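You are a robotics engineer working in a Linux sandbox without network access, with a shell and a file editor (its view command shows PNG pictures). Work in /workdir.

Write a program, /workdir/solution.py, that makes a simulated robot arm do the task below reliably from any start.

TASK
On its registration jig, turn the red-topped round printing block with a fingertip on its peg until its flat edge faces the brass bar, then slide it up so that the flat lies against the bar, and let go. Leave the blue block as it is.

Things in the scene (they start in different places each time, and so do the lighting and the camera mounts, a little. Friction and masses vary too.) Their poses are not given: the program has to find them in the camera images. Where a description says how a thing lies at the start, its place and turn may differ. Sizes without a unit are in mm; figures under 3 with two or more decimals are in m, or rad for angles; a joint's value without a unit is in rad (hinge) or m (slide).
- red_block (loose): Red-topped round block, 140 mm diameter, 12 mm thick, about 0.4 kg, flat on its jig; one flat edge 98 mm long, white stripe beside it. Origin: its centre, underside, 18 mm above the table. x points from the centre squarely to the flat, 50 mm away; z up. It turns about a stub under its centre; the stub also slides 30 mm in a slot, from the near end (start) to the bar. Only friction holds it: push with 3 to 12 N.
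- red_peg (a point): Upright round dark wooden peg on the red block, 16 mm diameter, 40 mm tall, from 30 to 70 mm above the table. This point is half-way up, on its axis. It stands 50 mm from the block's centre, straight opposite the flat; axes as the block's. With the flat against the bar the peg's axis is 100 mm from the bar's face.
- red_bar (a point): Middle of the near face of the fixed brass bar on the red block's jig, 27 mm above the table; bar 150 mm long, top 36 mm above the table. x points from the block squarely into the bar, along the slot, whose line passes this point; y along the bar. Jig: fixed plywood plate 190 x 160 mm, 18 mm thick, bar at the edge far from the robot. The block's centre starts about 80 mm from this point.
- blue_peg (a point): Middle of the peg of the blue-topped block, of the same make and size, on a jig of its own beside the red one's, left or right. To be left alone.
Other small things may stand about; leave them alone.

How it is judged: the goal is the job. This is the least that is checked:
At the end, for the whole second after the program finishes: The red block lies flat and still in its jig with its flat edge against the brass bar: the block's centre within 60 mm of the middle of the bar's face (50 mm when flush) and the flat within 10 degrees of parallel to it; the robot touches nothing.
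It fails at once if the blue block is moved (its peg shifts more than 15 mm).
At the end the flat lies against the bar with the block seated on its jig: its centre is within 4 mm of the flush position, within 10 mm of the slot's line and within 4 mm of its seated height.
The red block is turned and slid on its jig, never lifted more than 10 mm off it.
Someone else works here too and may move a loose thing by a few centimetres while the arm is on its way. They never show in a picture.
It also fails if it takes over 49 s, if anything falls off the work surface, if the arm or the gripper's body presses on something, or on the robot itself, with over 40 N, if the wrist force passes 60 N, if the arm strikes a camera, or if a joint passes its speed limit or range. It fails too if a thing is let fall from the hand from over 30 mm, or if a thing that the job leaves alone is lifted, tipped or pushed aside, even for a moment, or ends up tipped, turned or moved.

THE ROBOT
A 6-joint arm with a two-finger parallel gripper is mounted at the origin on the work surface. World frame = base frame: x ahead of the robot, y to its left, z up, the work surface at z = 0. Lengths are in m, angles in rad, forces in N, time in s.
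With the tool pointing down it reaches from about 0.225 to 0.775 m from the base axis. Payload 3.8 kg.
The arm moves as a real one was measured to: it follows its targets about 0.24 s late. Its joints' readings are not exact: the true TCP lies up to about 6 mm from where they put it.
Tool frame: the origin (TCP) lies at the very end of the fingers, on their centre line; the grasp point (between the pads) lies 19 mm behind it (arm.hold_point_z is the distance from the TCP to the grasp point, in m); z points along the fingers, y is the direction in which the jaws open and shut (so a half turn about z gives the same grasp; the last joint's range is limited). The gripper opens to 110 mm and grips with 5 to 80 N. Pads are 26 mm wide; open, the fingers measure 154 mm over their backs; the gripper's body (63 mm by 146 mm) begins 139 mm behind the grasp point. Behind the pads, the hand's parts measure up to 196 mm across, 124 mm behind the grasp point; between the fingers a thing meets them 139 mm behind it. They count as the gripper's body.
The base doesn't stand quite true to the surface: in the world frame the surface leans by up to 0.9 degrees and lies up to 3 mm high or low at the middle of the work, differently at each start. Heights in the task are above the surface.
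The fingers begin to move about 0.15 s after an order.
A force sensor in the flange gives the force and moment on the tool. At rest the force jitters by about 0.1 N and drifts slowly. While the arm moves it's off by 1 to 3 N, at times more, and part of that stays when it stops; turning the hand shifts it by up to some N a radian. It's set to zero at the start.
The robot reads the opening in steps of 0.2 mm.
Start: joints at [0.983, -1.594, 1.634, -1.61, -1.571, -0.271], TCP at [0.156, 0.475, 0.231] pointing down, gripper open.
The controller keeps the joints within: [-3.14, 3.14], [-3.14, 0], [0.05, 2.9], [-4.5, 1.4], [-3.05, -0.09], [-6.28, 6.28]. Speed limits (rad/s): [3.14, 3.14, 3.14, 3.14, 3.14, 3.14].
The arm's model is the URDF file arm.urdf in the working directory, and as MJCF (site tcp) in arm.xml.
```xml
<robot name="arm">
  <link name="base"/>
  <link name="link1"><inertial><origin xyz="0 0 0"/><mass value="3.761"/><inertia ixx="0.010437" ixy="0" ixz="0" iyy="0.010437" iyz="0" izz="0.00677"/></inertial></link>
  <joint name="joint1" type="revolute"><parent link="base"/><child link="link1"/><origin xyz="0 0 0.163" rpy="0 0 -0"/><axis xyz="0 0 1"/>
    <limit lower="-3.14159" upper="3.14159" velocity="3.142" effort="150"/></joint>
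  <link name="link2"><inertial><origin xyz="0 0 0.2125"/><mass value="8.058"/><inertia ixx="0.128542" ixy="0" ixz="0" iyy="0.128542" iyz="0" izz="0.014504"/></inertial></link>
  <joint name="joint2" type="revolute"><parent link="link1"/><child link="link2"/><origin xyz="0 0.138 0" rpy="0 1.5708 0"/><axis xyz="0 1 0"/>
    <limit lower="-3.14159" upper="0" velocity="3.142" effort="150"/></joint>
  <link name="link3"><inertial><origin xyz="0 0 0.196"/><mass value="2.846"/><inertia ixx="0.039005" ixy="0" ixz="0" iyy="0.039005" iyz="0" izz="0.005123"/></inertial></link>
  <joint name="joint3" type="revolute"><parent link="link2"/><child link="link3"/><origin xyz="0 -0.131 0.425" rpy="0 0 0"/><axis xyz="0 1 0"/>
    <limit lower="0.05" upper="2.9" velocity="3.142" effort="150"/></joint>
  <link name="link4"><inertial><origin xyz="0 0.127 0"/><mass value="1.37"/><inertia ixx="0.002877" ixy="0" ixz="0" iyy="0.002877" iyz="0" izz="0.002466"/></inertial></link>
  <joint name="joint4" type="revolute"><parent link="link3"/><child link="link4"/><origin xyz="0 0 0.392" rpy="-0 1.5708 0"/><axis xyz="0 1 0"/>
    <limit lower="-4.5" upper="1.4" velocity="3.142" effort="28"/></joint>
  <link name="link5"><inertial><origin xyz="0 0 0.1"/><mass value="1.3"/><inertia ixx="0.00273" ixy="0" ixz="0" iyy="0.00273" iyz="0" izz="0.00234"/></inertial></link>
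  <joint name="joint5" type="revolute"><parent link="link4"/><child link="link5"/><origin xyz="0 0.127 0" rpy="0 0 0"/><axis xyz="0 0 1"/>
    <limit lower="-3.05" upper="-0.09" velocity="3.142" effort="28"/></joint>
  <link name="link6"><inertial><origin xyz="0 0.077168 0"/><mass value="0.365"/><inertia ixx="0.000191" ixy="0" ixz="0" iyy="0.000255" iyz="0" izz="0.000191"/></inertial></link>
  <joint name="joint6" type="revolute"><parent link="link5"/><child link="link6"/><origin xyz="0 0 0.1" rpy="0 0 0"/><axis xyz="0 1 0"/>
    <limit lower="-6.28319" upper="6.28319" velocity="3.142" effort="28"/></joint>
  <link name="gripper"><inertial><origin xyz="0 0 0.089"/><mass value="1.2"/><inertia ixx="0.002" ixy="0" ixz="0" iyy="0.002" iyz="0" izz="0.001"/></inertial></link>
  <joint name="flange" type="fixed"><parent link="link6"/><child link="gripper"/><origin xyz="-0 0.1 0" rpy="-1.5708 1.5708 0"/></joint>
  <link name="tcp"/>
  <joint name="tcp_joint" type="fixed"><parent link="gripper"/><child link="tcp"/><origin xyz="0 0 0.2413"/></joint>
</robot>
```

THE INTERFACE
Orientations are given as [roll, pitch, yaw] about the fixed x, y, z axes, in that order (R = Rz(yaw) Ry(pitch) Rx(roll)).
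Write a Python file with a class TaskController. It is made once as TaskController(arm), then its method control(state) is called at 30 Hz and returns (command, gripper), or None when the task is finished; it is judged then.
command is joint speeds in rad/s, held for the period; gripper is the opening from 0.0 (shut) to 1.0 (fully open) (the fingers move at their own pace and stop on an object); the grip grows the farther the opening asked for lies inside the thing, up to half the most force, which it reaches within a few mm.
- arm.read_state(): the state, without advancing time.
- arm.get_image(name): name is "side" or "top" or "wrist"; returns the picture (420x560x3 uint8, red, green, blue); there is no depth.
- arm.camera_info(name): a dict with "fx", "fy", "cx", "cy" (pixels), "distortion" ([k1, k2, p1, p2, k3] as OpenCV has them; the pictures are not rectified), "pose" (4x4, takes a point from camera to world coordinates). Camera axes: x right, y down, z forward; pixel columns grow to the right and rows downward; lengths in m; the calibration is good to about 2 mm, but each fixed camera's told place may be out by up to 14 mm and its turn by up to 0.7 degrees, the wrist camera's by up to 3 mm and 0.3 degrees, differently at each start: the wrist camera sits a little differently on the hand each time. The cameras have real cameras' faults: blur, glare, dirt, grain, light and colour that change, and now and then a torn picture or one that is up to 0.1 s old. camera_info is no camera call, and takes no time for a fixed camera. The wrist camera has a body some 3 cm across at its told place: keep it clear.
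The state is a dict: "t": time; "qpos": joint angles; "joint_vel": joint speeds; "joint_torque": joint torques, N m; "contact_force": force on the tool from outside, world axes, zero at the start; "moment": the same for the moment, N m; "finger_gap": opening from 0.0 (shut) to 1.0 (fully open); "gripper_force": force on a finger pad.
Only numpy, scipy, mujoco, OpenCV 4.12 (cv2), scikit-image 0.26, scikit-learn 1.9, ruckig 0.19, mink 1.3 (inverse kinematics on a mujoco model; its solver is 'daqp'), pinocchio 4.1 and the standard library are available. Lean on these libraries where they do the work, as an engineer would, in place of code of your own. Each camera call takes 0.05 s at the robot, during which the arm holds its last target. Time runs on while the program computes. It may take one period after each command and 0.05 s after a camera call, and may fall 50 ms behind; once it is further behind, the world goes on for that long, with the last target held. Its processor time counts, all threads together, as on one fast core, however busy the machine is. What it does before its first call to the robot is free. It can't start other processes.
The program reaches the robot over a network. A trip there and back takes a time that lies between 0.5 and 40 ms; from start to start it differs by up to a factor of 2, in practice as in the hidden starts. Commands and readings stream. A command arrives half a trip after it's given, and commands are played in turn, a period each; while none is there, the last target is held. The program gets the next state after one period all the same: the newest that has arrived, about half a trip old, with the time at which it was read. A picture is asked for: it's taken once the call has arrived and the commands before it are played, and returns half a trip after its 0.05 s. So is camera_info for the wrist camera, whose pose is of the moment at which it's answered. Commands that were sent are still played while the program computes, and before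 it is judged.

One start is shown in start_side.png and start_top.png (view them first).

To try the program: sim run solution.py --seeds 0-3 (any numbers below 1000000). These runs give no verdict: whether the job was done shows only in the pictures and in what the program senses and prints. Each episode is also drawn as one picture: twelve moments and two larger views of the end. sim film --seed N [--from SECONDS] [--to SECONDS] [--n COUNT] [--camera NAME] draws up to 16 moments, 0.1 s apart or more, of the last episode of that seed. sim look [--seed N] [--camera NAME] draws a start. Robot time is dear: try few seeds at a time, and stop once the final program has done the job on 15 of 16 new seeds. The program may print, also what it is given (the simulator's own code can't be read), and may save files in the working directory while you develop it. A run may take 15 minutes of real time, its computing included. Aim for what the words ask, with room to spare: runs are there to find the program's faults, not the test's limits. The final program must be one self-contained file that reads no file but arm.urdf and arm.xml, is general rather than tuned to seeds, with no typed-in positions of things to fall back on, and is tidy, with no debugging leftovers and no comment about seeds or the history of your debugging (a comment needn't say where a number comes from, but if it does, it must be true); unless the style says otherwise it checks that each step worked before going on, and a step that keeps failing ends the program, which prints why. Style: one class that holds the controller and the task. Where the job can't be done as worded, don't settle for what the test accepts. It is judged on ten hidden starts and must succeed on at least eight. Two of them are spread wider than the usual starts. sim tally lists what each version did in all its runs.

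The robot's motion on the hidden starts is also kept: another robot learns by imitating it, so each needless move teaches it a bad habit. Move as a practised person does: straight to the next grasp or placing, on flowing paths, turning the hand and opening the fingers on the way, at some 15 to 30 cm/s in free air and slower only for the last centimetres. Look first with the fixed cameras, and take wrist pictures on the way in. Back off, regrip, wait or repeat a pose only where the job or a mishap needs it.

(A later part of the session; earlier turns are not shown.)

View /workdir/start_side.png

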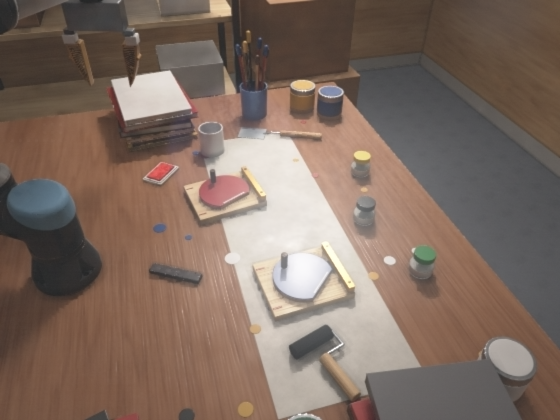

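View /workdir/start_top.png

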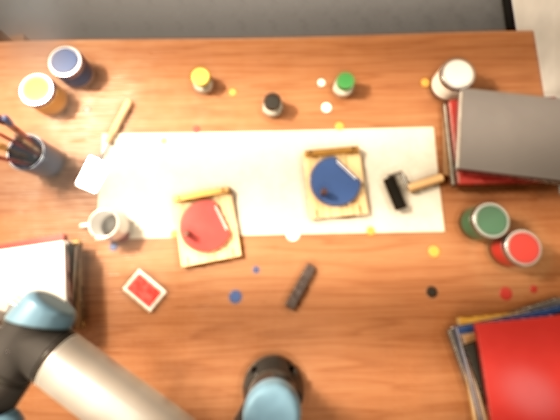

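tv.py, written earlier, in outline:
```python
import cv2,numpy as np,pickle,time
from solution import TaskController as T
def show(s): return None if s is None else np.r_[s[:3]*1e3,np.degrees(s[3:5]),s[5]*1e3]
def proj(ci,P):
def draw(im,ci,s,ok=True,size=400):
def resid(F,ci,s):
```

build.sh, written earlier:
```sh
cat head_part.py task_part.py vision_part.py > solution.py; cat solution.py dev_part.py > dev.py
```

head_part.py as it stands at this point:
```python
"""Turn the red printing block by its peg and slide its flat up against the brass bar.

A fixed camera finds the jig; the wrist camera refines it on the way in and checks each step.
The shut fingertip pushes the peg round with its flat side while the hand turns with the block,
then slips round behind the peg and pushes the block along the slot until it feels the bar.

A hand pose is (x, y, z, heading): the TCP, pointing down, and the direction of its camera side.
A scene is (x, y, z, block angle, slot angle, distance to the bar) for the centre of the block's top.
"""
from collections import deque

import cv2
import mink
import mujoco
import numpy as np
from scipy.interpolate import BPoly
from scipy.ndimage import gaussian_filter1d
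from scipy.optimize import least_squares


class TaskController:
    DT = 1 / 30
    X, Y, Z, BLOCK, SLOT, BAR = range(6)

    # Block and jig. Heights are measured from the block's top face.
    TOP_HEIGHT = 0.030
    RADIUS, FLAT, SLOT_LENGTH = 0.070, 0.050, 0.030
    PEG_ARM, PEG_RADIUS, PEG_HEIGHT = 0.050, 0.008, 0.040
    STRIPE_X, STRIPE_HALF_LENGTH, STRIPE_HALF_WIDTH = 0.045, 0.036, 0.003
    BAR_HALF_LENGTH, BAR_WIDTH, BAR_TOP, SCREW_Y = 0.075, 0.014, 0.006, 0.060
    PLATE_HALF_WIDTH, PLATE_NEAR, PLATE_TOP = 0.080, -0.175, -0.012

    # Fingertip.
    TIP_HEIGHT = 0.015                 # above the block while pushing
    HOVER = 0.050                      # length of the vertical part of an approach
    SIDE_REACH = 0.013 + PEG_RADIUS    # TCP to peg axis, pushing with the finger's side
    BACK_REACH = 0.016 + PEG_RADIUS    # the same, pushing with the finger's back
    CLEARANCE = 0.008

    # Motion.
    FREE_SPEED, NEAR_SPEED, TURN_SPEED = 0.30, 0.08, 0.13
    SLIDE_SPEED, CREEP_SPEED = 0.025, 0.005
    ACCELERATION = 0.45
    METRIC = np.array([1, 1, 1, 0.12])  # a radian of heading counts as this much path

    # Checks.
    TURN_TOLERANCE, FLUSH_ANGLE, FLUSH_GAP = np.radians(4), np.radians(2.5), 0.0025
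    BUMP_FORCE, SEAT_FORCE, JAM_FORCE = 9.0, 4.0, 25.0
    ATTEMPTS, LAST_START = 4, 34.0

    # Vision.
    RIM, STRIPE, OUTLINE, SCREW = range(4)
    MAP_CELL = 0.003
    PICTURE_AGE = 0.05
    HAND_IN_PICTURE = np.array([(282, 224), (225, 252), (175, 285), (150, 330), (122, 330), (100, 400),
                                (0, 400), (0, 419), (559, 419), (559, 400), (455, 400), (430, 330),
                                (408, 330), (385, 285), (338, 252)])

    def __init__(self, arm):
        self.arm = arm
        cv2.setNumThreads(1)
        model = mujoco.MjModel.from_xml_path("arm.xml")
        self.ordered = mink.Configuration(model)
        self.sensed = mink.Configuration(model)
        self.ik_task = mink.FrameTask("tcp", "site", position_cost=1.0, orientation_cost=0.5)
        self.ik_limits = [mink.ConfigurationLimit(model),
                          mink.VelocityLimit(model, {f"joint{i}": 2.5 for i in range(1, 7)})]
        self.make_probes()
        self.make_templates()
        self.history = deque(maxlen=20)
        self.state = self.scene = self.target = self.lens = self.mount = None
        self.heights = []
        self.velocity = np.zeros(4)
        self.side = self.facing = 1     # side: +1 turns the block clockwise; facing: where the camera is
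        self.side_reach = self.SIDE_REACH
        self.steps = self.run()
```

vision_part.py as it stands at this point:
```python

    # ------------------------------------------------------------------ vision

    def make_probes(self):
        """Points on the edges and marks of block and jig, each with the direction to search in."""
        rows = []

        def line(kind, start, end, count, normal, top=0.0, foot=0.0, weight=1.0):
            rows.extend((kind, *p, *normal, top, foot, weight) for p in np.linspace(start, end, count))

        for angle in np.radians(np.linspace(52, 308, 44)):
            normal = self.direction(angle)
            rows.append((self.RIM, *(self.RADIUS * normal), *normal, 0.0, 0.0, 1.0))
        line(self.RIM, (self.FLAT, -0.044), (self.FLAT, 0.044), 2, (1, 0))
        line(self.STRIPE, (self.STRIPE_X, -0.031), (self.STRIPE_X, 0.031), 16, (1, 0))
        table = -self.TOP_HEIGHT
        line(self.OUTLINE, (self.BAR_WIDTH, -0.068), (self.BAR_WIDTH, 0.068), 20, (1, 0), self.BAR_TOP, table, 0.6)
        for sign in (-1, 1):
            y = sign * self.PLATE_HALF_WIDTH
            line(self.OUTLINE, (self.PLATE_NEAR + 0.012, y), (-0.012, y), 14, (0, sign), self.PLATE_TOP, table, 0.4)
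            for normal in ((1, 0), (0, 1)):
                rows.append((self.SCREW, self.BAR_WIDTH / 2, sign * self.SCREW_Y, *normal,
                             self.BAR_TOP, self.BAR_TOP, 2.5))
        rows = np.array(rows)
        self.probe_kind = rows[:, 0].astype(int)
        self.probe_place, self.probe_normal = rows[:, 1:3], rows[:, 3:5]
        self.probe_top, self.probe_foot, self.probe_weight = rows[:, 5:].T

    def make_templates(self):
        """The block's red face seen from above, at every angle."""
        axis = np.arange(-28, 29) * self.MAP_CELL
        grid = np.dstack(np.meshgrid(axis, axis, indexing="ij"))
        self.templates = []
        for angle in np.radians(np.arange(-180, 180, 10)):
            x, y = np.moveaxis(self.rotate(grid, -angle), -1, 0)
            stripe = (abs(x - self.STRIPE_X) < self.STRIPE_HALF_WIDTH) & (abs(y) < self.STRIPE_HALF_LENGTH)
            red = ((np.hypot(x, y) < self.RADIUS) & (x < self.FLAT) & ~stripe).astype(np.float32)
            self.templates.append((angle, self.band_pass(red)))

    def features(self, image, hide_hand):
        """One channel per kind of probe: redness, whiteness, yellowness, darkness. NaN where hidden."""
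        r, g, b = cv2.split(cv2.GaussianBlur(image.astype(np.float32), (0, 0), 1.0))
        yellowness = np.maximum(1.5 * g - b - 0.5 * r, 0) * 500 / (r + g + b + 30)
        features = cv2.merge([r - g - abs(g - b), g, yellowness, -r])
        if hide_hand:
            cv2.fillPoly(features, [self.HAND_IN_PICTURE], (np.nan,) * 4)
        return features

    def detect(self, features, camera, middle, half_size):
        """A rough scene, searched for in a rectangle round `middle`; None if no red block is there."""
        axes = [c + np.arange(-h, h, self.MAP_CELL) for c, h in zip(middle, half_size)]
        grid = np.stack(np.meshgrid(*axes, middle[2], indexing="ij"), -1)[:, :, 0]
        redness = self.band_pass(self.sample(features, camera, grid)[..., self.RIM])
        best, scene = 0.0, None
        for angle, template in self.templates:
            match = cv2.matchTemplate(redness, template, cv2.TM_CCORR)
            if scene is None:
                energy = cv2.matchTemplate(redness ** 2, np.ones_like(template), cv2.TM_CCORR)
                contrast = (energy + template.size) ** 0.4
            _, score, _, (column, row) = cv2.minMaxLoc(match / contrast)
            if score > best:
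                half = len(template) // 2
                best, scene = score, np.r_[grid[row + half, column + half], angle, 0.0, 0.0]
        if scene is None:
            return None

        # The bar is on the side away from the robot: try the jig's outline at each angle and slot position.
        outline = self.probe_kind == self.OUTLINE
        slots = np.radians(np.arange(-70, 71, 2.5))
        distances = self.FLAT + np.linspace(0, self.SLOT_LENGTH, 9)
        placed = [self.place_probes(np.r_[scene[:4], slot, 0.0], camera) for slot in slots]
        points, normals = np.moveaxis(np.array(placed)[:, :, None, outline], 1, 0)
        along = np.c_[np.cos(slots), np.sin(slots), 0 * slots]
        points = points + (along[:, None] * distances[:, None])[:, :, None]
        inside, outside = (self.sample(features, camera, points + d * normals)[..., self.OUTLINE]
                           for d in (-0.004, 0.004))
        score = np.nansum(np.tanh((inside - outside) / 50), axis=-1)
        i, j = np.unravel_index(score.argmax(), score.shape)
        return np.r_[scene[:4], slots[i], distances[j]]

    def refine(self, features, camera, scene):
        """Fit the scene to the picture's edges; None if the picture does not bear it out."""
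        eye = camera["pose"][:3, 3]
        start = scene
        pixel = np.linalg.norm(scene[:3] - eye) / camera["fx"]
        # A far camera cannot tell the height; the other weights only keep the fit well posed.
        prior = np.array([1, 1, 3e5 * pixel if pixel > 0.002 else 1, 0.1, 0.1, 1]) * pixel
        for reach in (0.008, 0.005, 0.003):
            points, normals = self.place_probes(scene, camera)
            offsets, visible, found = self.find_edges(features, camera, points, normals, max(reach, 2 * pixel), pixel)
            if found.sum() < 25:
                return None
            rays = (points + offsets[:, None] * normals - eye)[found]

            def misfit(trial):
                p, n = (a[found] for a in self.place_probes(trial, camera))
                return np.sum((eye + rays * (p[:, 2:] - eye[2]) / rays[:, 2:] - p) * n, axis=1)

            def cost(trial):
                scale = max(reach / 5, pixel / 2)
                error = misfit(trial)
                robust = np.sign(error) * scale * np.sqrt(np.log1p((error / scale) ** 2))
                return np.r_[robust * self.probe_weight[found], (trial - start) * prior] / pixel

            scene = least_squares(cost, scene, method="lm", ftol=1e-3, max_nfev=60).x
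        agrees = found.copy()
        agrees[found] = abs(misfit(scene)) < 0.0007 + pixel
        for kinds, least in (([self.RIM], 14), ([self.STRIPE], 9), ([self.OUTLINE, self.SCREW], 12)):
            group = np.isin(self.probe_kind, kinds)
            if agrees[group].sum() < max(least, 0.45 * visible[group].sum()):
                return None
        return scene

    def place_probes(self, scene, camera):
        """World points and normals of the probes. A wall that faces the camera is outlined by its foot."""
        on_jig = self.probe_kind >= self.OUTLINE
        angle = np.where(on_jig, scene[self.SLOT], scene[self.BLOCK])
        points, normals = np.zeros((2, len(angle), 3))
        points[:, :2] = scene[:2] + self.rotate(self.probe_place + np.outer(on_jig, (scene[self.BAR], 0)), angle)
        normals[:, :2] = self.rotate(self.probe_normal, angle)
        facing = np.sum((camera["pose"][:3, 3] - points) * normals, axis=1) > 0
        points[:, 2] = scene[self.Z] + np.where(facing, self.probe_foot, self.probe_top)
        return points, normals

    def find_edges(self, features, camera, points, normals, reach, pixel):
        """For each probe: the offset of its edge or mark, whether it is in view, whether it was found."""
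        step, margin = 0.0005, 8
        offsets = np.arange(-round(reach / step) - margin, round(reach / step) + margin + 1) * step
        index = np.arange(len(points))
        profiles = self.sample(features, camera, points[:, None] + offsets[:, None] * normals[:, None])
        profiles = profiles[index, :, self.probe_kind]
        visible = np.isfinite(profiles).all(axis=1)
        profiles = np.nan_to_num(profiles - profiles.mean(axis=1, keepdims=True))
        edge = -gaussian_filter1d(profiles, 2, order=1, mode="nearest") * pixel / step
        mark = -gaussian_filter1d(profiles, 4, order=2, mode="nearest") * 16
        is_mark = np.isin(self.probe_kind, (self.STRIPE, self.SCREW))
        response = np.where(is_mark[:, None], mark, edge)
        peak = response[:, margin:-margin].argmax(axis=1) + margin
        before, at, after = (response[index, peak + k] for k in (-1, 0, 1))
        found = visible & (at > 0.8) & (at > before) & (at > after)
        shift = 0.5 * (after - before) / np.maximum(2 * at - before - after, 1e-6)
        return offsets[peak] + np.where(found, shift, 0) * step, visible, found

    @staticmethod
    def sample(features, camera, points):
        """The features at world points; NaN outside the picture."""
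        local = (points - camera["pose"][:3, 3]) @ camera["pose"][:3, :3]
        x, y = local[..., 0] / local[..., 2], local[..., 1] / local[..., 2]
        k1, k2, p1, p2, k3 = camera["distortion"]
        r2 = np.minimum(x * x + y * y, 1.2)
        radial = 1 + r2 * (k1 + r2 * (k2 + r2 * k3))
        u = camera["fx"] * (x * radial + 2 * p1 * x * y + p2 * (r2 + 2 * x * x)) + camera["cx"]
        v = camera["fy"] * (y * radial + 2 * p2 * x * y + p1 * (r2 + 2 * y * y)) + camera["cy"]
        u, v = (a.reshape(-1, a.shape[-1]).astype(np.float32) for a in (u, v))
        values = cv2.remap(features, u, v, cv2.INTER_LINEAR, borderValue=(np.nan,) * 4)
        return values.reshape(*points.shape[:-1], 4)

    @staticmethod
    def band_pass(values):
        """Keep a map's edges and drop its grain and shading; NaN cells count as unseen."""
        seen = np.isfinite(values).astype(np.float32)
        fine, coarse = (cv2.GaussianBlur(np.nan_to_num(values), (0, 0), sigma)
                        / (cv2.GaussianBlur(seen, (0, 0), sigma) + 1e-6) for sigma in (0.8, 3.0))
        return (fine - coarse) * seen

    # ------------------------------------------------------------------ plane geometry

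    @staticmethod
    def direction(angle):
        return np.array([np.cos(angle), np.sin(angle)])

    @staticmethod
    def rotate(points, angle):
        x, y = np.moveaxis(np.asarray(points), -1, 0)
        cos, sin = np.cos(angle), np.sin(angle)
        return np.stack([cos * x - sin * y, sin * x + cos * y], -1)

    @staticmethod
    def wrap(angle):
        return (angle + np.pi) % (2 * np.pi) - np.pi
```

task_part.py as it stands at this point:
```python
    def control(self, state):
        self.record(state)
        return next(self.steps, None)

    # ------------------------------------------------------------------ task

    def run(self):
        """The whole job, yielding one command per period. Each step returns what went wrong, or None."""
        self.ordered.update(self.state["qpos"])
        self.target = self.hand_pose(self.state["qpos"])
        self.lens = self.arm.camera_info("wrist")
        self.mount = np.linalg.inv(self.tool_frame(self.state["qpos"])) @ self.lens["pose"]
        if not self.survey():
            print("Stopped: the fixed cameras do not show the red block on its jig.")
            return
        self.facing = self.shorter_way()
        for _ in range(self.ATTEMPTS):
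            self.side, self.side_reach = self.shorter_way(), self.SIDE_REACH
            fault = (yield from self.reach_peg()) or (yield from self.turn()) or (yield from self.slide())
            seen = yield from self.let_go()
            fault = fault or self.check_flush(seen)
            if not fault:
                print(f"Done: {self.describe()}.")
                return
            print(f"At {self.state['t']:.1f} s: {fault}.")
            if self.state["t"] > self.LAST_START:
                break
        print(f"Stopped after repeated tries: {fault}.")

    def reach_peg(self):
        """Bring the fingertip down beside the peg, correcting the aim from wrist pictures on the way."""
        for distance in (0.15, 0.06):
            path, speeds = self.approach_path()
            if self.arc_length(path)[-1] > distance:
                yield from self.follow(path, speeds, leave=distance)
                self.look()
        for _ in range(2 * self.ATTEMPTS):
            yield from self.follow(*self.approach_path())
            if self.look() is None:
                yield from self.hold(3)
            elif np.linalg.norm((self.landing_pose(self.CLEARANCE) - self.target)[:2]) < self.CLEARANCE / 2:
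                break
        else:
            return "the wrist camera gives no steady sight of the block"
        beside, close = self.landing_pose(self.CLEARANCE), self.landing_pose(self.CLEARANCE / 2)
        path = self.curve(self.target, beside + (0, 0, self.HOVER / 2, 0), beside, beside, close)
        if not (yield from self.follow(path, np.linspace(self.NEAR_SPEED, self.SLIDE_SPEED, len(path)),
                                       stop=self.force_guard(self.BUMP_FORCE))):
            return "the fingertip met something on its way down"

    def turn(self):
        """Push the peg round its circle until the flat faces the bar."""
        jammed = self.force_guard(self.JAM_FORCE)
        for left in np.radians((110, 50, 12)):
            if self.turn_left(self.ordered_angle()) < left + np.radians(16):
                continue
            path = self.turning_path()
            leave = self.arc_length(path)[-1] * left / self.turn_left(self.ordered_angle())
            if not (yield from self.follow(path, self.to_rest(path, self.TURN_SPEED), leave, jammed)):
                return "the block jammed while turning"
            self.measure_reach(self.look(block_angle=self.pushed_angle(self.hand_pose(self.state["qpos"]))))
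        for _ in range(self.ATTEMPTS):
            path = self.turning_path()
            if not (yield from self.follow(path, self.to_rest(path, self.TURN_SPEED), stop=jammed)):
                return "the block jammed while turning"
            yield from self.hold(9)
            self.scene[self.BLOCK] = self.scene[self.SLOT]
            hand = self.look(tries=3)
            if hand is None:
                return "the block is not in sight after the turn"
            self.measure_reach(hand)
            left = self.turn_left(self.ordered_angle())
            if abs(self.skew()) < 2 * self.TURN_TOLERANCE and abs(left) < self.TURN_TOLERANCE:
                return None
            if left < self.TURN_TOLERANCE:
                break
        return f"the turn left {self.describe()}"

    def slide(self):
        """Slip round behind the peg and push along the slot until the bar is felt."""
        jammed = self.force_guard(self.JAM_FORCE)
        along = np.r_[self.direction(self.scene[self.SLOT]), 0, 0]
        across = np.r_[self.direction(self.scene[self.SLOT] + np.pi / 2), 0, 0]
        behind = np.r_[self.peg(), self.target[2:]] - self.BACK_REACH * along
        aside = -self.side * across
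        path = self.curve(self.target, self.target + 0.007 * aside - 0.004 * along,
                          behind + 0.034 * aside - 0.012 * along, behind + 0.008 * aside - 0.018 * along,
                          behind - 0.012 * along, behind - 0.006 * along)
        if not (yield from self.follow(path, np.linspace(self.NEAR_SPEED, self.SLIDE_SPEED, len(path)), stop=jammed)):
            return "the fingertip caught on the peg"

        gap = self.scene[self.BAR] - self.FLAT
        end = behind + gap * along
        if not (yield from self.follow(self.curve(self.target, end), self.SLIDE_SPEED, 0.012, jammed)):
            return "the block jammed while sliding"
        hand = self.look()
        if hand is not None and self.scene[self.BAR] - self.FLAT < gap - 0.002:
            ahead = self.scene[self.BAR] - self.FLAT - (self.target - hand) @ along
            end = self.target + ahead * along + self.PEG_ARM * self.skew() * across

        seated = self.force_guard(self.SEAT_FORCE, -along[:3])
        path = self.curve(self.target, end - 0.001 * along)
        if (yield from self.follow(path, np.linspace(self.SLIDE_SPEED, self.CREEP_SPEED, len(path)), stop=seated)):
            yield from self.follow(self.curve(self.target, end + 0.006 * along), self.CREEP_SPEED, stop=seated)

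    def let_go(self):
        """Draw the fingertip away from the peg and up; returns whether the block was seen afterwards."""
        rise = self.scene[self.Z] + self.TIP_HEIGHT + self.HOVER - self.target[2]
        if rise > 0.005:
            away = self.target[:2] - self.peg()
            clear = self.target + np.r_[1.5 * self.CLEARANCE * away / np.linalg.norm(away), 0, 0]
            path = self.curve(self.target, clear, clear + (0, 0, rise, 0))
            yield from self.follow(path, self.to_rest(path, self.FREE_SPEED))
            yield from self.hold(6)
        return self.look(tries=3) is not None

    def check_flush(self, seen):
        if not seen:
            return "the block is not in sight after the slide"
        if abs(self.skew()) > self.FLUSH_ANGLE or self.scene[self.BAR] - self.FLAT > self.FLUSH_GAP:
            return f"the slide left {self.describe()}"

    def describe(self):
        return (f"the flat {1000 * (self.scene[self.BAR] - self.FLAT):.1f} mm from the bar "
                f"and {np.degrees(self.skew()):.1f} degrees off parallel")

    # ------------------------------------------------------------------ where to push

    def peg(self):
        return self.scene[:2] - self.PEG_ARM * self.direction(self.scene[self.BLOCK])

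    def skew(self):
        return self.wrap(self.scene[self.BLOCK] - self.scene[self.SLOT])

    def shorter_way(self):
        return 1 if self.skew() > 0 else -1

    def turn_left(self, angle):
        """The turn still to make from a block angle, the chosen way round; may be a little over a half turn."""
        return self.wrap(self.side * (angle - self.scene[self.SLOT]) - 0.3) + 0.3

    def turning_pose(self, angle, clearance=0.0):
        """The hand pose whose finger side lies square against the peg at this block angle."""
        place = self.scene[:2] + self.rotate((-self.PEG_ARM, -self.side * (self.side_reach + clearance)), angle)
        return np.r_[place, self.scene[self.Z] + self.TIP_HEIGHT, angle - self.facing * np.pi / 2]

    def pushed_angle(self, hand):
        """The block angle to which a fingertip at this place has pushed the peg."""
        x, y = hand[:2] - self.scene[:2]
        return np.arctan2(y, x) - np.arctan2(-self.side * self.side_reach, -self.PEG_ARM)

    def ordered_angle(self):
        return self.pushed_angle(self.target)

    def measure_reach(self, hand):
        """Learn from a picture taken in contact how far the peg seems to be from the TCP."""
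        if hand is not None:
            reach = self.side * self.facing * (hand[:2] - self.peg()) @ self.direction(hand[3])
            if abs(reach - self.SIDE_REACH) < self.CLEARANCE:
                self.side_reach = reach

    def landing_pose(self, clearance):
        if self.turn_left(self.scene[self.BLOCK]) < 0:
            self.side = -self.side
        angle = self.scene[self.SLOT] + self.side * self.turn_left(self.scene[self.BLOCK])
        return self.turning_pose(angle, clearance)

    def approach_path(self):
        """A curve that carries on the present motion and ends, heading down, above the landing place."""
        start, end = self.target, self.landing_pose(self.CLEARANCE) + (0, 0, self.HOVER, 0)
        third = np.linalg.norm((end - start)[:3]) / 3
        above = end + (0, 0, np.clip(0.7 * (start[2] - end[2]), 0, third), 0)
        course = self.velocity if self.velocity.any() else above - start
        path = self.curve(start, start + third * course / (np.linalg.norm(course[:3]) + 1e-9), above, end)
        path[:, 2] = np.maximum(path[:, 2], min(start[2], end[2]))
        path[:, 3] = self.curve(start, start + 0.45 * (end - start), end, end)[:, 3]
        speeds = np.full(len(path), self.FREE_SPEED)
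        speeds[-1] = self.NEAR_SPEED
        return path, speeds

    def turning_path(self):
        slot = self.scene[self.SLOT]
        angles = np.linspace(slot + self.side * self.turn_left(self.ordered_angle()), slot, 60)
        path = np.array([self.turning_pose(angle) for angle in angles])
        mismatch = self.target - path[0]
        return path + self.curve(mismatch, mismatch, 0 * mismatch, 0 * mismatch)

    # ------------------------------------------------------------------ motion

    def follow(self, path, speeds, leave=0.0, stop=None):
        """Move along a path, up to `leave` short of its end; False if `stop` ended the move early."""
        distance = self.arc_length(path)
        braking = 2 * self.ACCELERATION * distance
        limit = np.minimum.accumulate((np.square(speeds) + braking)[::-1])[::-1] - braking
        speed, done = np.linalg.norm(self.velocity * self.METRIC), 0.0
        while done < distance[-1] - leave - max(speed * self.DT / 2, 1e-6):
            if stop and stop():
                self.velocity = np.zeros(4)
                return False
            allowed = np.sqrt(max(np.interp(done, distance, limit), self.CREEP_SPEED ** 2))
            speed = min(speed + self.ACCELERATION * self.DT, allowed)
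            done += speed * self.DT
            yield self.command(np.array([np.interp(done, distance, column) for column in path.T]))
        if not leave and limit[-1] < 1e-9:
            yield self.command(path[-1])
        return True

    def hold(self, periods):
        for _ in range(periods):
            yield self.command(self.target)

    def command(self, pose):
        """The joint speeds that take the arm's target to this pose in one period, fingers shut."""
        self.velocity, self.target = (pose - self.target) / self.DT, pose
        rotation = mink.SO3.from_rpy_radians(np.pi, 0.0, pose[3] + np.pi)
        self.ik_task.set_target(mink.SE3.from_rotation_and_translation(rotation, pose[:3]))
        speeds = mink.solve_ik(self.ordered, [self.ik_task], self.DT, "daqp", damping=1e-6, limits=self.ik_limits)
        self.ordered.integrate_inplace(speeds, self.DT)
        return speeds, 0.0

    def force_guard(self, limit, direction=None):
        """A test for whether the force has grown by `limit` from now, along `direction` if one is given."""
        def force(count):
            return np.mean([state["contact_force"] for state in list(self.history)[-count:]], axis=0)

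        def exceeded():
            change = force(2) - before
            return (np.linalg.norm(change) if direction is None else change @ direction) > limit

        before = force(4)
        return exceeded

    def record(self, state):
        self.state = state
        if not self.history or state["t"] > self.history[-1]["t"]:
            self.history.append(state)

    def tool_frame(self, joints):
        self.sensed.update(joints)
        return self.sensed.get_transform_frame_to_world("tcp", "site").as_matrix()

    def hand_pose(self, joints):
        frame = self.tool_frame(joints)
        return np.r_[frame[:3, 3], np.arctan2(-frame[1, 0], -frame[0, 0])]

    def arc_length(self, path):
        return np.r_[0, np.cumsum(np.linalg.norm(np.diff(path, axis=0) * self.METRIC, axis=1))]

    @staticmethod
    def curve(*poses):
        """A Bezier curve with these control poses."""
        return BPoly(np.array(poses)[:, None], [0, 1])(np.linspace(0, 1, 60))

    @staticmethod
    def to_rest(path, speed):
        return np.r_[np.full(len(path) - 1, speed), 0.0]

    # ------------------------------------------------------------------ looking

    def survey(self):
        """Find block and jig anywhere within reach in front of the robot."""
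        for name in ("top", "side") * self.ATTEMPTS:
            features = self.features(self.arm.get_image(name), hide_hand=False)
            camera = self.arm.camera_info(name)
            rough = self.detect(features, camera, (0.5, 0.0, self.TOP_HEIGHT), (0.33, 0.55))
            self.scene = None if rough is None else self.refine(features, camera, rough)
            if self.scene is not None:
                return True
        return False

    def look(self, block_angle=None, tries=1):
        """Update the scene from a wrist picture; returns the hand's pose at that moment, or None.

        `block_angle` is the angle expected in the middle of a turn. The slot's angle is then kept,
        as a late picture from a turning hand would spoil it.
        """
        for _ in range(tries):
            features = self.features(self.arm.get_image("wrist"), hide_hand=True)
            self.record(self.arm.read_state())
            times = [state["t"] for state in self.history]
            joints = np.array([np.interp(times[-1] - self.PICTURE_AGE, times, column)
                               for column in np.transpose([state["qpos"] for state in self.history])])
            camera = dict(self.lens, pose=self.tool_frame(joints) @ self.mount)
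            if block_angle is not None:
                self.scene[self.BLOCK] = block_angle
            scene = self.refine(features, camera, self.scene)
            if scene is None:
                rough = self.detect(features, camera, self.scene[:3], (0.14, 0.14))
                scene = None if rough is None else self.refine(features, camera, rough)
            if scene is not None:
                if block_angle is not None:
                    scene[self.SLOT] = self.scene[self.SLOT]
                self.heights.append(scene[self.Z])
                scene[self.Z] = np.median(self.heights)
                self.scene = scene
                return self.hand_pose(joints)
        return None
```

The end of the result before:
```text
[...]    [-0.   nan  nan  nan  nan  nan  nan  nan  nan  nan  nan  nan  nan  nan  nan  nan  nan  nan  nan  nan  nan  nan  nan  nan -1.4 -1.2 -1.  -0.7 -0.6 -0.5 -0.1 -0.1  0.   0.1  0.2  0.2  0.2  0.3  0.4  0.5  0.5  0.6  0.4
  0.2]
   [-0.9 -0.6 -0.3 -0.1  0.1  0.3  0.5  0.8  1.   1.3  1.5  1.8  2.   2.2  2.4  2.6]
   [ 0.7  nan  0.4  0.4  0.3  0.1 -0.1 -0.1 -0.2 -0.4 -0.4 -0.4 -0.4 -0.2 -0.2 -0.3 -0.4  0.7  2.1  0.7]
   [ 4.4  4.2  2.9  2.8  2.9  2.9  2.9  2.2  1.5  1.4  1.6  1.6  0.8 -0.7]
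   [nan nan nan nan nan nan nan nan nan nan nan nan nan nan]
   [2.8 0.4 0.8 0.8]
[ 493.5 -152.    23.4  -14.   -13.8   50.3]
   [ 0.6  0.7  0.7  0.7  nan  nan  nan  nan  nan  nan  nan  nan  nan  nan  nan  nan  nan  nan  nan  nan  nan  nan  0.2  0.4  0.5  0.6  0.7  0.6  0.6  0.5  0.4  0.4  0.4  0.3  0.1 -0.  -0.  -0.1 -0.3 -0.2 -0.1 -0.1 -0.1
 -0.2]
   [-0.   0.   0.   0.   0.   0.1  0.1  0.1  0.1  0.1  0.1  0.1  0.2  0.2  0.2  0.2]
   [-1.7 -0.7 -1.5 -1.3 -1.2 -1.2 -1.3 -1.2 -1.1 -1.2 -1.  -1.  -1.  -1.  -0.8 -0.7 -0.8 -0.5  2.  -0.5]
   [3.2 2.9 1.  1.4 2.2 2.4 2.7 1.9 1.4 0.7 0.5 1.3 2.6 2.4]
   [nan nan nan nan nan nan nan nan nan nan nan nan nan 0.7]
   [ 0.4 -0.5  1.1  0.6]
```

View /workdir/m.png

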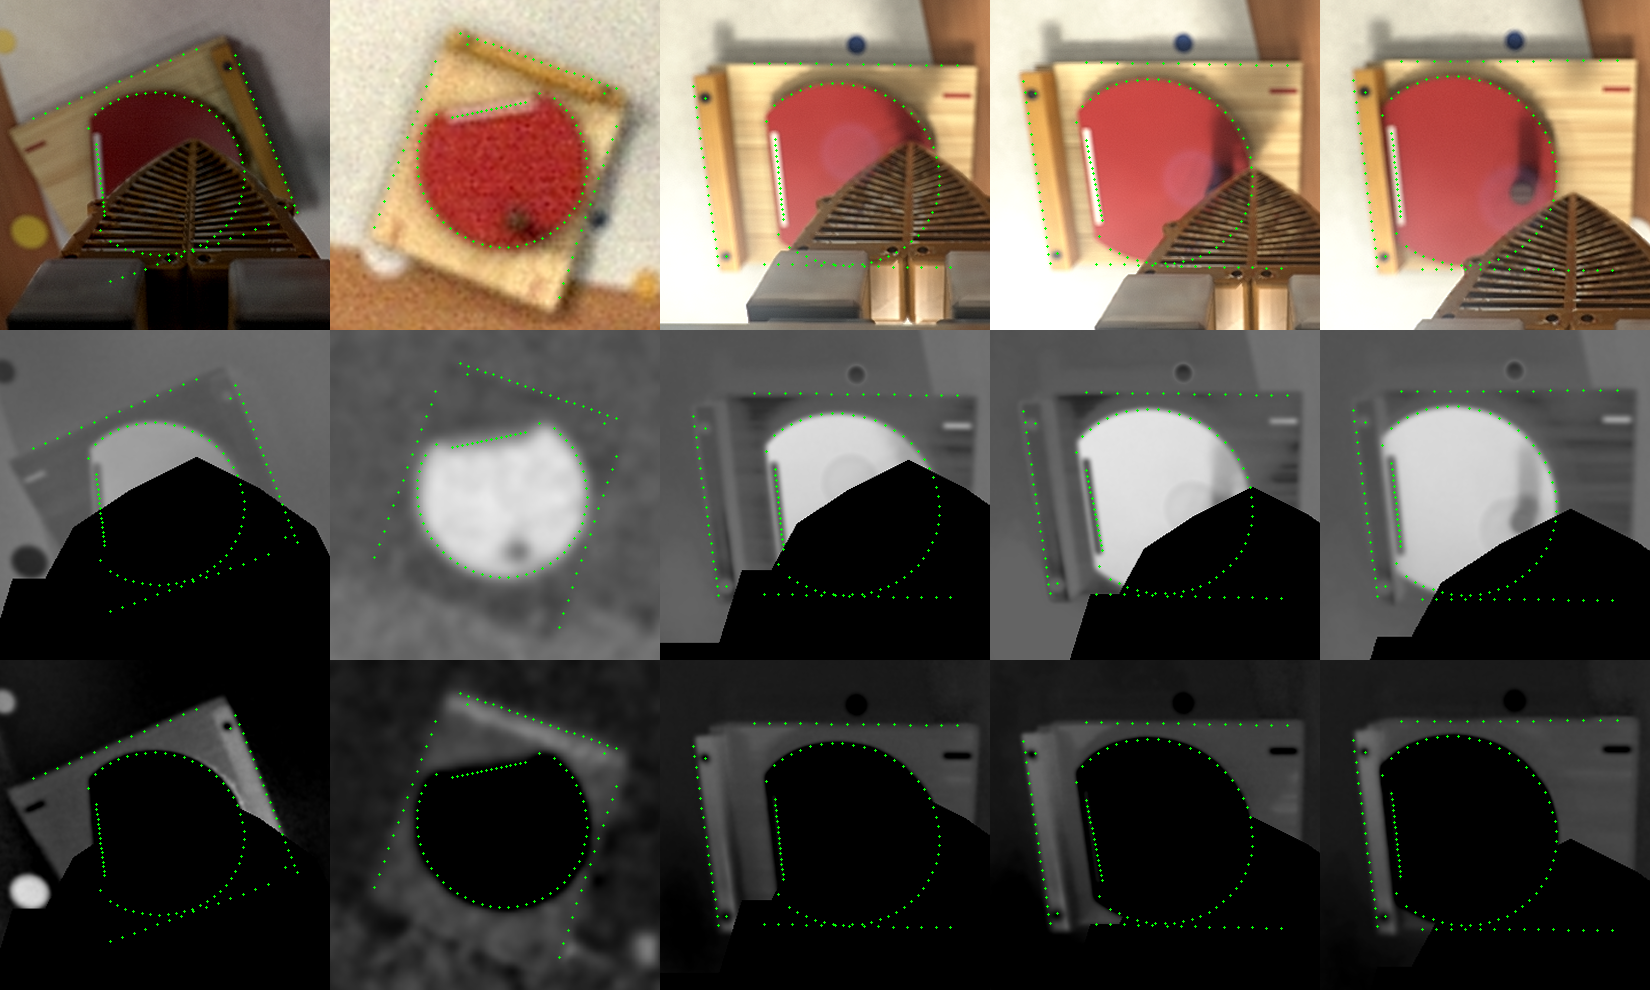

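```bash
cd /workdir; python3 - <<'E'
import re
def swap(s,name,nxt,new):
    i=s.index('    def '+name); j=s.index(nxt,i+10); return s[:i]+new.lstrip('\n')+'\n'+s[j:]
v=open('vision_part.py').read()
v=swap(v,'make_probes','    def make_templates','''
    def make_probes(self):
        """Points on the edges and marks of block and jig, each with the direction to search in."""
        rows = []

        def line(kind, start, end, count, normal, top=0.0, foot=0.0):
            rows.extend((kind, *p, *normal, top, foot) for p in np.linspace(start, end, count))

        for angle in np.radians(np.linspace(50, 310, 53)):
            normal = self.direction(angle)
            rows.append((self.RIM, *(self.RADIUS * normal), *normal, 0.0, 0.0))
        line(self.FLAT_EDGE, (self.FLAT, -0.043), (self.FLAT, 0.043), 18, (-1, 0))
        line(self.STRIPE, (self.STRIPE_X, -0.031), (self.STRIPE_X, 0.031), 18, (1, 0))
        table = -self.TOP_HEIGHT
        line(self.BAR_BACK, (self.BAR_WIDTH, -0.068), (self.BAR_WIDTH, 0.068), 20, (1, 0), self.BAR_TOP, table)
        for sign in (-1, 1):
            y = sign * self.PLATE_HALF_WIDTH
            line(self.PLATE_SIDE, (self.PLATE_NEAR + 0.012, y), (-0.012, y), 14, (0, sign), self.PLATE_TOP, table)
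            for normal in ((1, 0), (0, 1)):
                rows.append((self.SCREW, self.BAR_WIDTH / 2, sign * self.SCREW_Y, *normal, self.BAR_TOP, self.BAR_TOP))
        rows = np.array(rows)
        self.probe_kind = rows[:, 0].astype(int)
        self.probe_on_jig = np.isin(self.probe_kind, (self.BAR_BACK, self.PLATE_SIDE, self.SCREW))
        self.probe_place, self.probe_normal = rows[:, 1:3], rows[:, 3:5]
        self.probe_top, self.probe_foot = rows[:, 5:].T
''')
v=v.replace("np.arange(-28, 29)","np.arange(-21, 22)").replace("np.arange(-180, 180, 10)","np.arange(-180, 180, 12)").replace("(0.8, 3.0)","(0.6, 2.3)")
v=v.replace("One channel per kind of probe: redness","Four channels: redness")
v=v.replace("[..., self.RIM]","[..., self.RED]").replace("[..., self.OUTLINE]","[..., self.YELLOW]").replace("self.probe_kind == self.OUTLINE","np.isin(self.probe_kind, (self.BAR_BACK, self.PLATE_SIDE))").replace("np.arange(-70, 71, 2.5)","np.arange(-72, 73, 4)")
v=swap(v,'refine','    def place_probes','''
    def refine(self, features, camera, scene):
        """Fit the scene to the picture's edges; None if the picture does not bear it out."""
        eye, on_jig = camera["pose"][:3, 3], self.probe_on_jig
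        pixel = np.linalg.norm(scene[:3] - eye) / camera["fx"]
        spread = np.hypot(self.PROBE_SPREAD[self.probe_kind], pixel / 2)
        height_spread = 0.001 if pixel > 0.002 else 0.02    # a far camera cannot tell the height
        prior, start = np.diag(1 / np.array([0.02, 0.02, height_spread, 0.3, 0.3, 0.02])), scene
        for reach in (0.008, 0.006, 0.004, 0.004):
            points, normals = self.place_probes(scene, camera)
            offsets, visible, found = self.find_edges(features, camera, points, normals, reach + pixel, pixel)
            rays, arms = points - eye, points - scene[:3]
            lever = arms[:, 0] * normals[:, 1] - arms[:, 1] * normals[:, 0]
            jacobian = np.c_[normals[:, :2], -np.sum(rays * normals, axis=1) / rays[:, 2], lever * ~on_jig,
                             lever * on_jig, normals[:, :2] @ self.direction(scene[self.SLOT]) * on_jig]
            misfit = offsets
            for scale in (reach, reach / 2, reach / 4, 2 * spread, 2 * spread):
                weight = found / spread / np.hypot(1, misfit / scale)
                step = np.linalg.lstsq(np.r_[jacobian * weight[:, None], prior],
                                       np.r_[offsets * weight, prior @ (start - scene)], rcond=None)[0]
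                misfit = offsets - jacobian @ step
            scene = scene + step
        agrees = found & (abs(misfit) < 2 * spread)

        def borne_out(kind, least):
            group = self.probe_kind == kind
            return agrees[group].sum() >= max(least, 0.55 * visible[group].sum())

        flat = borne_out(self.STRIPE, 6) or borne_out(self.FLAT_EDGE, 10)
        bar = borne_out(self.BAR_BACK, 8) or borne_out(self.SCREW, 4)
        return scene if borne_out(self.RIM, 12) and flat and bar else None
''')
v=v.replace("on_jig = self.probe_kind >= self.OUTLINE","on_jig = self.probe_on_jig")
v=swap(v,'find_edges','    @staticmethod','''
    def find_edges(self, features, camera, points, normals, reach, pixel):
        """For each probe: the offset of its edge or mark, whether it is in view, whether it was found."""
        step, margin = 0.0005, 10
        middle = round(reach / step) + margin
        offsets = np.arange(-middle, middle + 1) * step
        index = np.arange(len(points))
        profiles = self.sample(features, camera, points[:, None] + offsets[:, None] * normals[:, None])
        profiles = profiles[index, :, self.PROBE_CHANNEL[self.probe_kind]]
        edge = -gaussian_filter1d(profiles, 2, order=1, radius=5) * pixel / step
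        mark = gaussian_filter1d(profiles, 3, radius=margin) - gaussian_filter1d(profiles, 8, radius=margin)
        response = np.where(np.isin(self.probe_kind, (self.STRIPE, self.SCREW))[:, None], mark, edge)
        visible = np.isfinite(response[:, middle])
        peak = np.nan_to_num(response[:, margin:-margin]).argmax(axis=1) + margin
        before, at, after = (response[index, peak + k] for k in (-1, 0, 1))
        found = visible & (at > 0.8) & (at > before) & (at > after)
        shift = 0.5 * (after - before) / np.maximum(2 * at - before - after, 1e-6)
        return offsets[peak] + np.where(found, shift, 0) * step, visible, found
''')
v=v.replace('''    def detect(self, features, camera, middle, half_size):
        """A rough scene, searched for''','''    def detect(self, features, camera, middle, half_size):
        """The scene, searched for''').replace("return np.r_[scene[:4], slots[i], distances[j]]","return self.refine(features, camera, np.r_[scene[:4], slots[i], distances[j]])")
open('vision_part.py','w').write(v)

h=open('head_part.py').read()
h=h.replace("from scipy.optimize import least_squares\n","").replace('''    RIM, STRIPE, OUTLINE, SCREW = range(4)
    MAP_CELL = 0.003''','''    RED, WHITE, YELLOW, DARK = range(4)
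    RIM, FLAT_EDGE, STRIPE, BAR_BACK, PLATE_SIDE, SCREW = range(6)
    PROBE_CHANNEL = np.array([RED, YELLOW, WHITE, YELLOW, YELLOW, DARK])
    PROBE_SPREAD = np.array([0.0006, 0.002, 0.0005, 0.0015, 0.0025, 0.0002])
    MAP_CELL = 0.004''').replace("self.heights = []","self.sightings = []").replace("self.velocity = np.zeros(4)","self.velocity = np.zeros(4)\n        self.course = np.zeros(4)")
h=h.replace("np.radians(4), np.radians(2.5), 0.0025","np.radians(6), np.radians(2), 0.002").replace("9.0, 4.0, 25.0","9.0, 5.0, 16.0").replace("0.025, 0.005","0.03, 0.006")
open('head_part.py','w').write(h)

t=open('task_part.py').read()
t=swap(t,'reach_peg','    def check_flush','''
    def reach_peg(self):
        """Bring the fingertip down beside the peg, correcting the aim from wrist pictures on the way."""
        path, speeds = self.approach_path(self.hover_pose())
        if self.arc_length(path)[-1] > 2 * self.HOVER:
            yield from self.follow(path, speeds, leave=self.HOVER)
            self.look()
        misses = 0
        for _ in range(2 * self.ATTEMPTS):
            yield from self.follow(*self.approach_path(self.hover_pose(misses)))
            if self.look(tries=2) is None:
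                misses += 1
            elif np.linalg.norm((self.hover_pose() - self.target)[:2]) < self.CLEARANCE:
                break
            else:
                misses = 0
        else:
            return "the wrist camera gives no steady sight of the block"
        beside = self.landing_pose(self.CLEARANCE)
        above = beside + (0, 0, 0.7 * self.HOVER, 0)
        path = self.curve(self.target, above, above, beside, self.landing_pose(self.CLEARANCE / 2))
        speeds = np.linspace(self.NEAR_SPEED, self.TOUCH_SPEED, len(path))
        if not (yield from self.follow(path, speeds, stop=self.force_guard(self.BUMP_FORCE))):
            return "the fingertip met something on its way down"

    def turn(self):
        """Push the peg round its circle until the flat faces the bar."""
        jammed = self.force_guard(self.JAM_FORCE)
        whole = self.turn_left(self.scene[self.BLOCK])
        for left in (*np.arange(whole - 0.9, 0.6, -1.0), 0.12, 0.0):
            path = self.turning_path()
            leave = self.arc_length(path)[-1] * left / max(self.turn_left(self.pushed_angle(self.target)), 1e-3)
            speeds = self.slowing(path, self.TURN_SPEED, self.TOUCH_SPEED, 0.04)
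            if not (yield from self.follow(path, speeds, leave, jammed)):
                return "the block jammed while turning"
            if not left:
                return None
            pushed = self.turn_left(self.pushed_angle(self.hand_pose(self.state["qpos"])))
            self.scene[self.BLOCK] = self.scene[self.SLOT] + self.side * min(pushed, whole)
            hand = self.look(turning=True)
            if hand is not None:
                reach = self.side * self.facing * (hand[:2] - self.peg()) @ self.direction(hand[3])
                if reach < self.SIDE_REACH - self.CLEARANCE:
                    return "the fingertip slipped past the peg"
                if self.turn_left(self.scene[self.BLOCK]) < whole - 0.05:
                    self.side_reach = reach

    def slide(self):
        """Slip round behind the peg, checking the turn, and push along the slot until the bar is felt."""
        jammed = self.force_guard(self.JAM_FORCE)
        along = np.r_[self.direction(self.scene[self.SLOT]), 0, 0]
        across = np.r_[self.direction(self.scene[self.SLOT] + np.pi / 2), 0, 0]
        aside = -self.side * across
        self.scene[self.BLOCK] = self.scene[self.SLOT]
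        behind = self.target - self.SIDE_REACH * aside - self.BACK_REACH * along
        path = self.curve(self.target, self.target + 0.002 * aside - 0.008 * along,
                          behind + 0.034 * aside - 0.010 * along, behind + 0.008 * aside - 0.018 * along,
                          behind - 0.012 * along, behind - 0.006 * along)
        speeds = np.linspace(self.NEAR_SPEED, self.SLIDE_SPEED, len(path))
        if not (yield from self.follow(path, speeds, stop=jammed)):
            return "the fingertip caught on the peg"
        if self.look(tries=2) is not None and abs(self.skew()) > self.TURN_TOLERANCE:
            return f"the turn left {self.describe()}"

        gap = self.gap()
        end = behind + gap * along + self.PEG_ARM * self.skew() * across
        if not (yield from self.follow(self.curve(self.target, end), self.SLIDE_SPEED, 0.010, jammed)):
            return "the block jammed while sliding"
        slid = (self.hand_pose(self.state["qpos"]) - behind) @ along
        if slid > 0.005:
            self.scene[:2] += slid * along[:2]
            self.scene[self.BAR] -= slid
            hand = self.look()
            if hand is not None and self.gap() < gap - 0.002:
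                end = end + (self.gap() - (end - hand) @ along) * along

        # The last picture decides whether the flat lies against the bar, felt or not.
        overrun = 0.007
        path = self.curve(self.target, end + overrun * along)
        speeds = np.interp((end - path) @ along, (0.0, 0.008), (self.CREEP_SPEED, self.SLIDE_SPEED))
        yield from self.follow(path, speeds, stop=self.force_guard(self.SEAT_FORCE, -along[:3]))

    def let_go(self):
        """Draw the fingertip back the way it came, then up; returns whether the block was seen afterwards."""
        height = self.scene[self.Z] + self.TIP_HEIGHT + self.HOVER
        if self.target[2] < height - 0.005:
            self.velocity = np.zeros(4)
            clear = self.target - self.CLEARANCE * self.course
            path = self.curve(self.target, clear, clear, np.r_[clear[:2], height, clear[3]])
            yield from self.follow(path, self.slowing(path, self.FREE_SPEED, 0.0, 0.02))
            yield from self.hold(6)
        return self.look(tries=3) is not None
''')
t=t.replace("self.scene[self.BAR] - self.FLAT > self.FLUSH_GAP","self.gap() > self.FLUSH_GAP")
t=swap(t,'describe','    # ----','''
    def describe(self):
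        return f"the flat {1000 * self.gap():.1f} mm from the bar and {np.degrees(self.skew()):.1f} degrees askew"
''')
t=t.replace('''    def skew(self):''','''    def gap(self):
        return self.scene[self.BAR] - self.FLAT

    def skew(self):''')
t=swap(t,'ordered_angle','    def landing_pose','').replace("\n\n\n    def landing","\n\n    def landing").replace("self.ordered_angle()","self.pushed_angle(self.target)")
t=swap(t,'approach_path','    def turning_path','''
    def hover_pose(self, misses=0):
        """Above the landing place; farther out and higher, for a clearer view, after pictures that failed."""
        outward = -self.direction(self.scene[self.BLOCK])
        return self.landing_pose(self.CLEARANCE) + (0, 0, self.HOVER, 0) + min(misses, 3) * 0.02 * np.r_[outward, 1, 0]

    def approach_path(self, end):
        """A curve, with its speeds, that carries on the present motion and arrives from above."""
        start = self.target
        third = np.linalg.norm((end - start)[:3]) / 3
        above = end + (0, 0, np.clip(0.7 * (start[2] - end[2]), 0, third), 0)
        course = self.velocity if self.velocity.any() else above - start
        path = self.curve(start, start + third * course / (np.linalg.norm(course[:3]) + 1e-9), above, end)
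        path[:, 2] = np.maximum(path[:, 2], min(start[2], end[2]))
        path[:, 3] = self.curve(start, start + 0.45 * (end - start), end, end)[:, 3]
        return path, self.slowing(path, self.FREE_SPEED, self.NEAR_SPEED, 0.15)
''')
t=t.replace('''                self.velocity = np.zeros(4)
                return False''','''                # The arm lags its target: call the target back to where the arm is.
                yield self.command(np.r_[self.hand_pose(self.state["qpos"])[:3], self.target[3]])
                self.velocity = np.zeros(4)
                return False''').replace('''        if not leave and limit[-1] < 1e-9:
            yield self.command(path[-1])
''','''            self.course = self.velocity / (np.linalg.norm(self.velocity * self.METRIC) + 1e-9)
            self.velocity = speed * self.course
''')
i=t.index("    @staticmethod\n    def to_rest"); t=t[:i]+'''    def slowing(self, path, speed, last_speed, distance):
        """Speeds for a path that fall to `last_speed` over its last `distance`."""
        length = self.arc_length(path)
        return np.interp(length[-1] - length, (0, distance), (last_speed, speed))

    # ------------------------------------------------------------------ looking

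    def survey(self):
        """Find block and jig anywhere in front of the robot. The two cameras' errors partly cancel."""
        for _ in range(self.ATTEMPTS):
            scenes = []
            for name in ("top", "side"):
                features = self.features(self.arm.get_image(name), hide_hand=False)
                scene = self.detect(features, self.arm.camera_info(name), (0.5, 0.0, self.TOP_HEIGHT), (0.33, 0.55))
                if scene is not None:
                    scenes.append(scene)
            if scenes:
                self.scene = scenes[0]
                if np.linalg.norm(scenes[-1][:2] - self.scene[:2]) < self.RADIUS:
                    self.scene[:2] = np.mean(scenes, axis=0)[:2]
                return True
        return False

    def look(self, tries=1, turning=False):
        """Update the scene from a wrist picture; returns the hand's pose at that moment, or None."""
        for _ in range(tries):
            features = self.features(self.arm.get_image("wrist"), hide_hand=True)
            self.record(self.arm.read_state())
            times = [state["t"] for state in self.history]
            joints = np.array([np.interp(times[-1] - self.PICTURE_AGE, times, column)
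                               for column in np.transpose([state["qpos"] for state in self.history])])
            camera = dict(self.lens, pose=self.tool_frame(joints) @ self.mount)
            scene = self.refine(features, camera, self.scene) if self.sightings else None
            if scene is None:
                scene = self.detect(features, camera, self.scene[:3], (0.14, 0.14))
            if scene is not None:
                # A late picture spoils the height if the hand is sinking, and the angles if it is turning.
                self.sightings.append(scene.copy())
                steadied = [self.Z, self.SLOT] if turning else [self.Z]
                scene[steadied] = np.median(self.sightings, axis=0)[steadied]
                self.scene = scene
                return self.hand_pose(joints)
        return None
'''
open('task_part.py','w').write(t)
h=open('head_part.py').read().replace("SLIDE_SPEED, CREEP_SPEED = 0.03, 0.006","TOUCH_SPEED, SLIDE_SPEED, CREEP_SPEED = 0.045, 0.03, 0.006"); open('head_part.py','w').write(h)
E
sh build.sh
cat > re.py.txt <<'E'
E
rm re.py.txt
cat > redo.py <<'E'
import sys; from tv import *
for f in sys.argv[1:]:
    P,tr=pickle.load(open(f,'rb'))
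    for p in P[:18]:
        t=time.process_time(); F=c.features(p['im'],p['wrist']); t1=time.process_time()
        s=c.detect(F,p['cam'],(0.5,0,0.03),(0.33,0.55)) if not p['wrist'] else c.detect(F,p['cam'],last[:3],(.14,.14))
        if s is not None: last=s
        print('%.2f'%p['t'],p['phase'],show(s),round(t1-t,3),round(time.process_time()-t1,3))
E
OMP_NUM_THREADS=1 python3 redo.py data/run_*
```

```text
0.00 start [ 472.6  -142.45   29.69   18.2   -12.73   75.42] 0.005 0.027
0.00 start None 0.005 0.024
2.76 reach None 0.002 0.021
3.12 reach None 0.002 0.021
3.58 reach [ 464.96 -145.82   24.26   16.1   -13.84   78.2 ] 0.002 0.021
3.88 reach [ 464.62 -145.99   25.33   16.13  -13.86   78.3 ] 0.002 0.021
5.24 turn [ 463.91 -145.29   26.22   10.54  -14.18   78.84] 0.002 0.02
5.92 turn [ 463.33 -144.81   26.06  -12.86  -14.26   79.83] 0.002 0.021
8.15 slide [ 474.3  -147.52   25.53  -13.25  -14.18   68.82] 0.002 0.021
10.90 letgo [ 490.42 -152.03   25.54  -16.42  -13.59   52.  ] 0.002 0.021
11.42 reach [ 490.71 -151.93   25.07  -16.39  -13.52   52.01] 0.002 0.021
12.85 turn [ 490.47 -151.71   24.73  -16.52  -13.69   52.2 ] 0.002 0.021
14.05 slide [ 489.89 -152.27   25.89  -16.72  -13.81   52.27] 0.002 0.021
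16.48 letgo [ 492.75 -152.14   25.55  -14.15  -14.     49.6 ] 0.002 0.021
16.60 letgo [ 492.82 -152.17   25.39  -14.11  -13.96   49.62] 0.002 0.02
16.67 letgo [ 492.8  -152.18   25.62  -14.15  -13.96   49.6 ] 0.002 0.021
17.25 reach [ 493.11 -151.86   24.78  -14.04  -13.94   49.63] 0.002 0.02
17.42 reach [ 493.2  -151.72   24.22  -14.    -13.79   49.73] 0.002 0.02
0.00 start [479.85 150.87  28.23 167.72  11.61  76.44] 0.002 0.024
1.71 reach None 0.002 0.021
2.22 reach None 0.002 0.02
2.68 reach [489.7  134.    26.19 167.64  11.34  80.3 ] 0.002 0.021
2.93 reach [490.4  134.47  30.44 167.72  11.24  79.71] 0.002 0.02
3.15 reach [490.23 134.31  29.34 167.51  11.18  79.87] 0.002 0.022
3.37 reach [490.2  134.4   29.96 167.5   11.18  79.87] 0.002 0.021
3.58 reach [490.2  134.39  29.79 167.6   11.22  79.94] 0.002 0.021
3.80 reach [490.14 134.35  29.55 167.65  11.17  79.94] 0.002 0.021
4.02 reach [490.24 134.38  29.89 167.61  11.2   79.85] 0.002 0.021
4.23 reach [490.19 134.35  29.74 167.65  11.17  79.96] 0.002 0.021
4.45 letgo [490.16 134.38  29.64 167.6   11.18  79.94] 0.002 0.021
4.57 letgo [490.15 134.34  29.58 167.68  11.22  80.  ] 0.002 0.02
4.67 letgo [490.1  134.33  29.54 167.6   11.19  79.94] 0.002 0.021
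4.80 reach [490.21 134.39  29.85 167.59  11.23  79.95] 0.002 0.02
5.02 reach [490.21 134.36  29.81 167.64  11.2   79.9 ] 0.002 0.021
5.23 reach [490.29 134.4   30.07 167.58  11.18  79.83] 0.002 0.02
5.45 reach [490.19 134.36  29.74 167.61  11.22  79.95] 0.002 0.021
```

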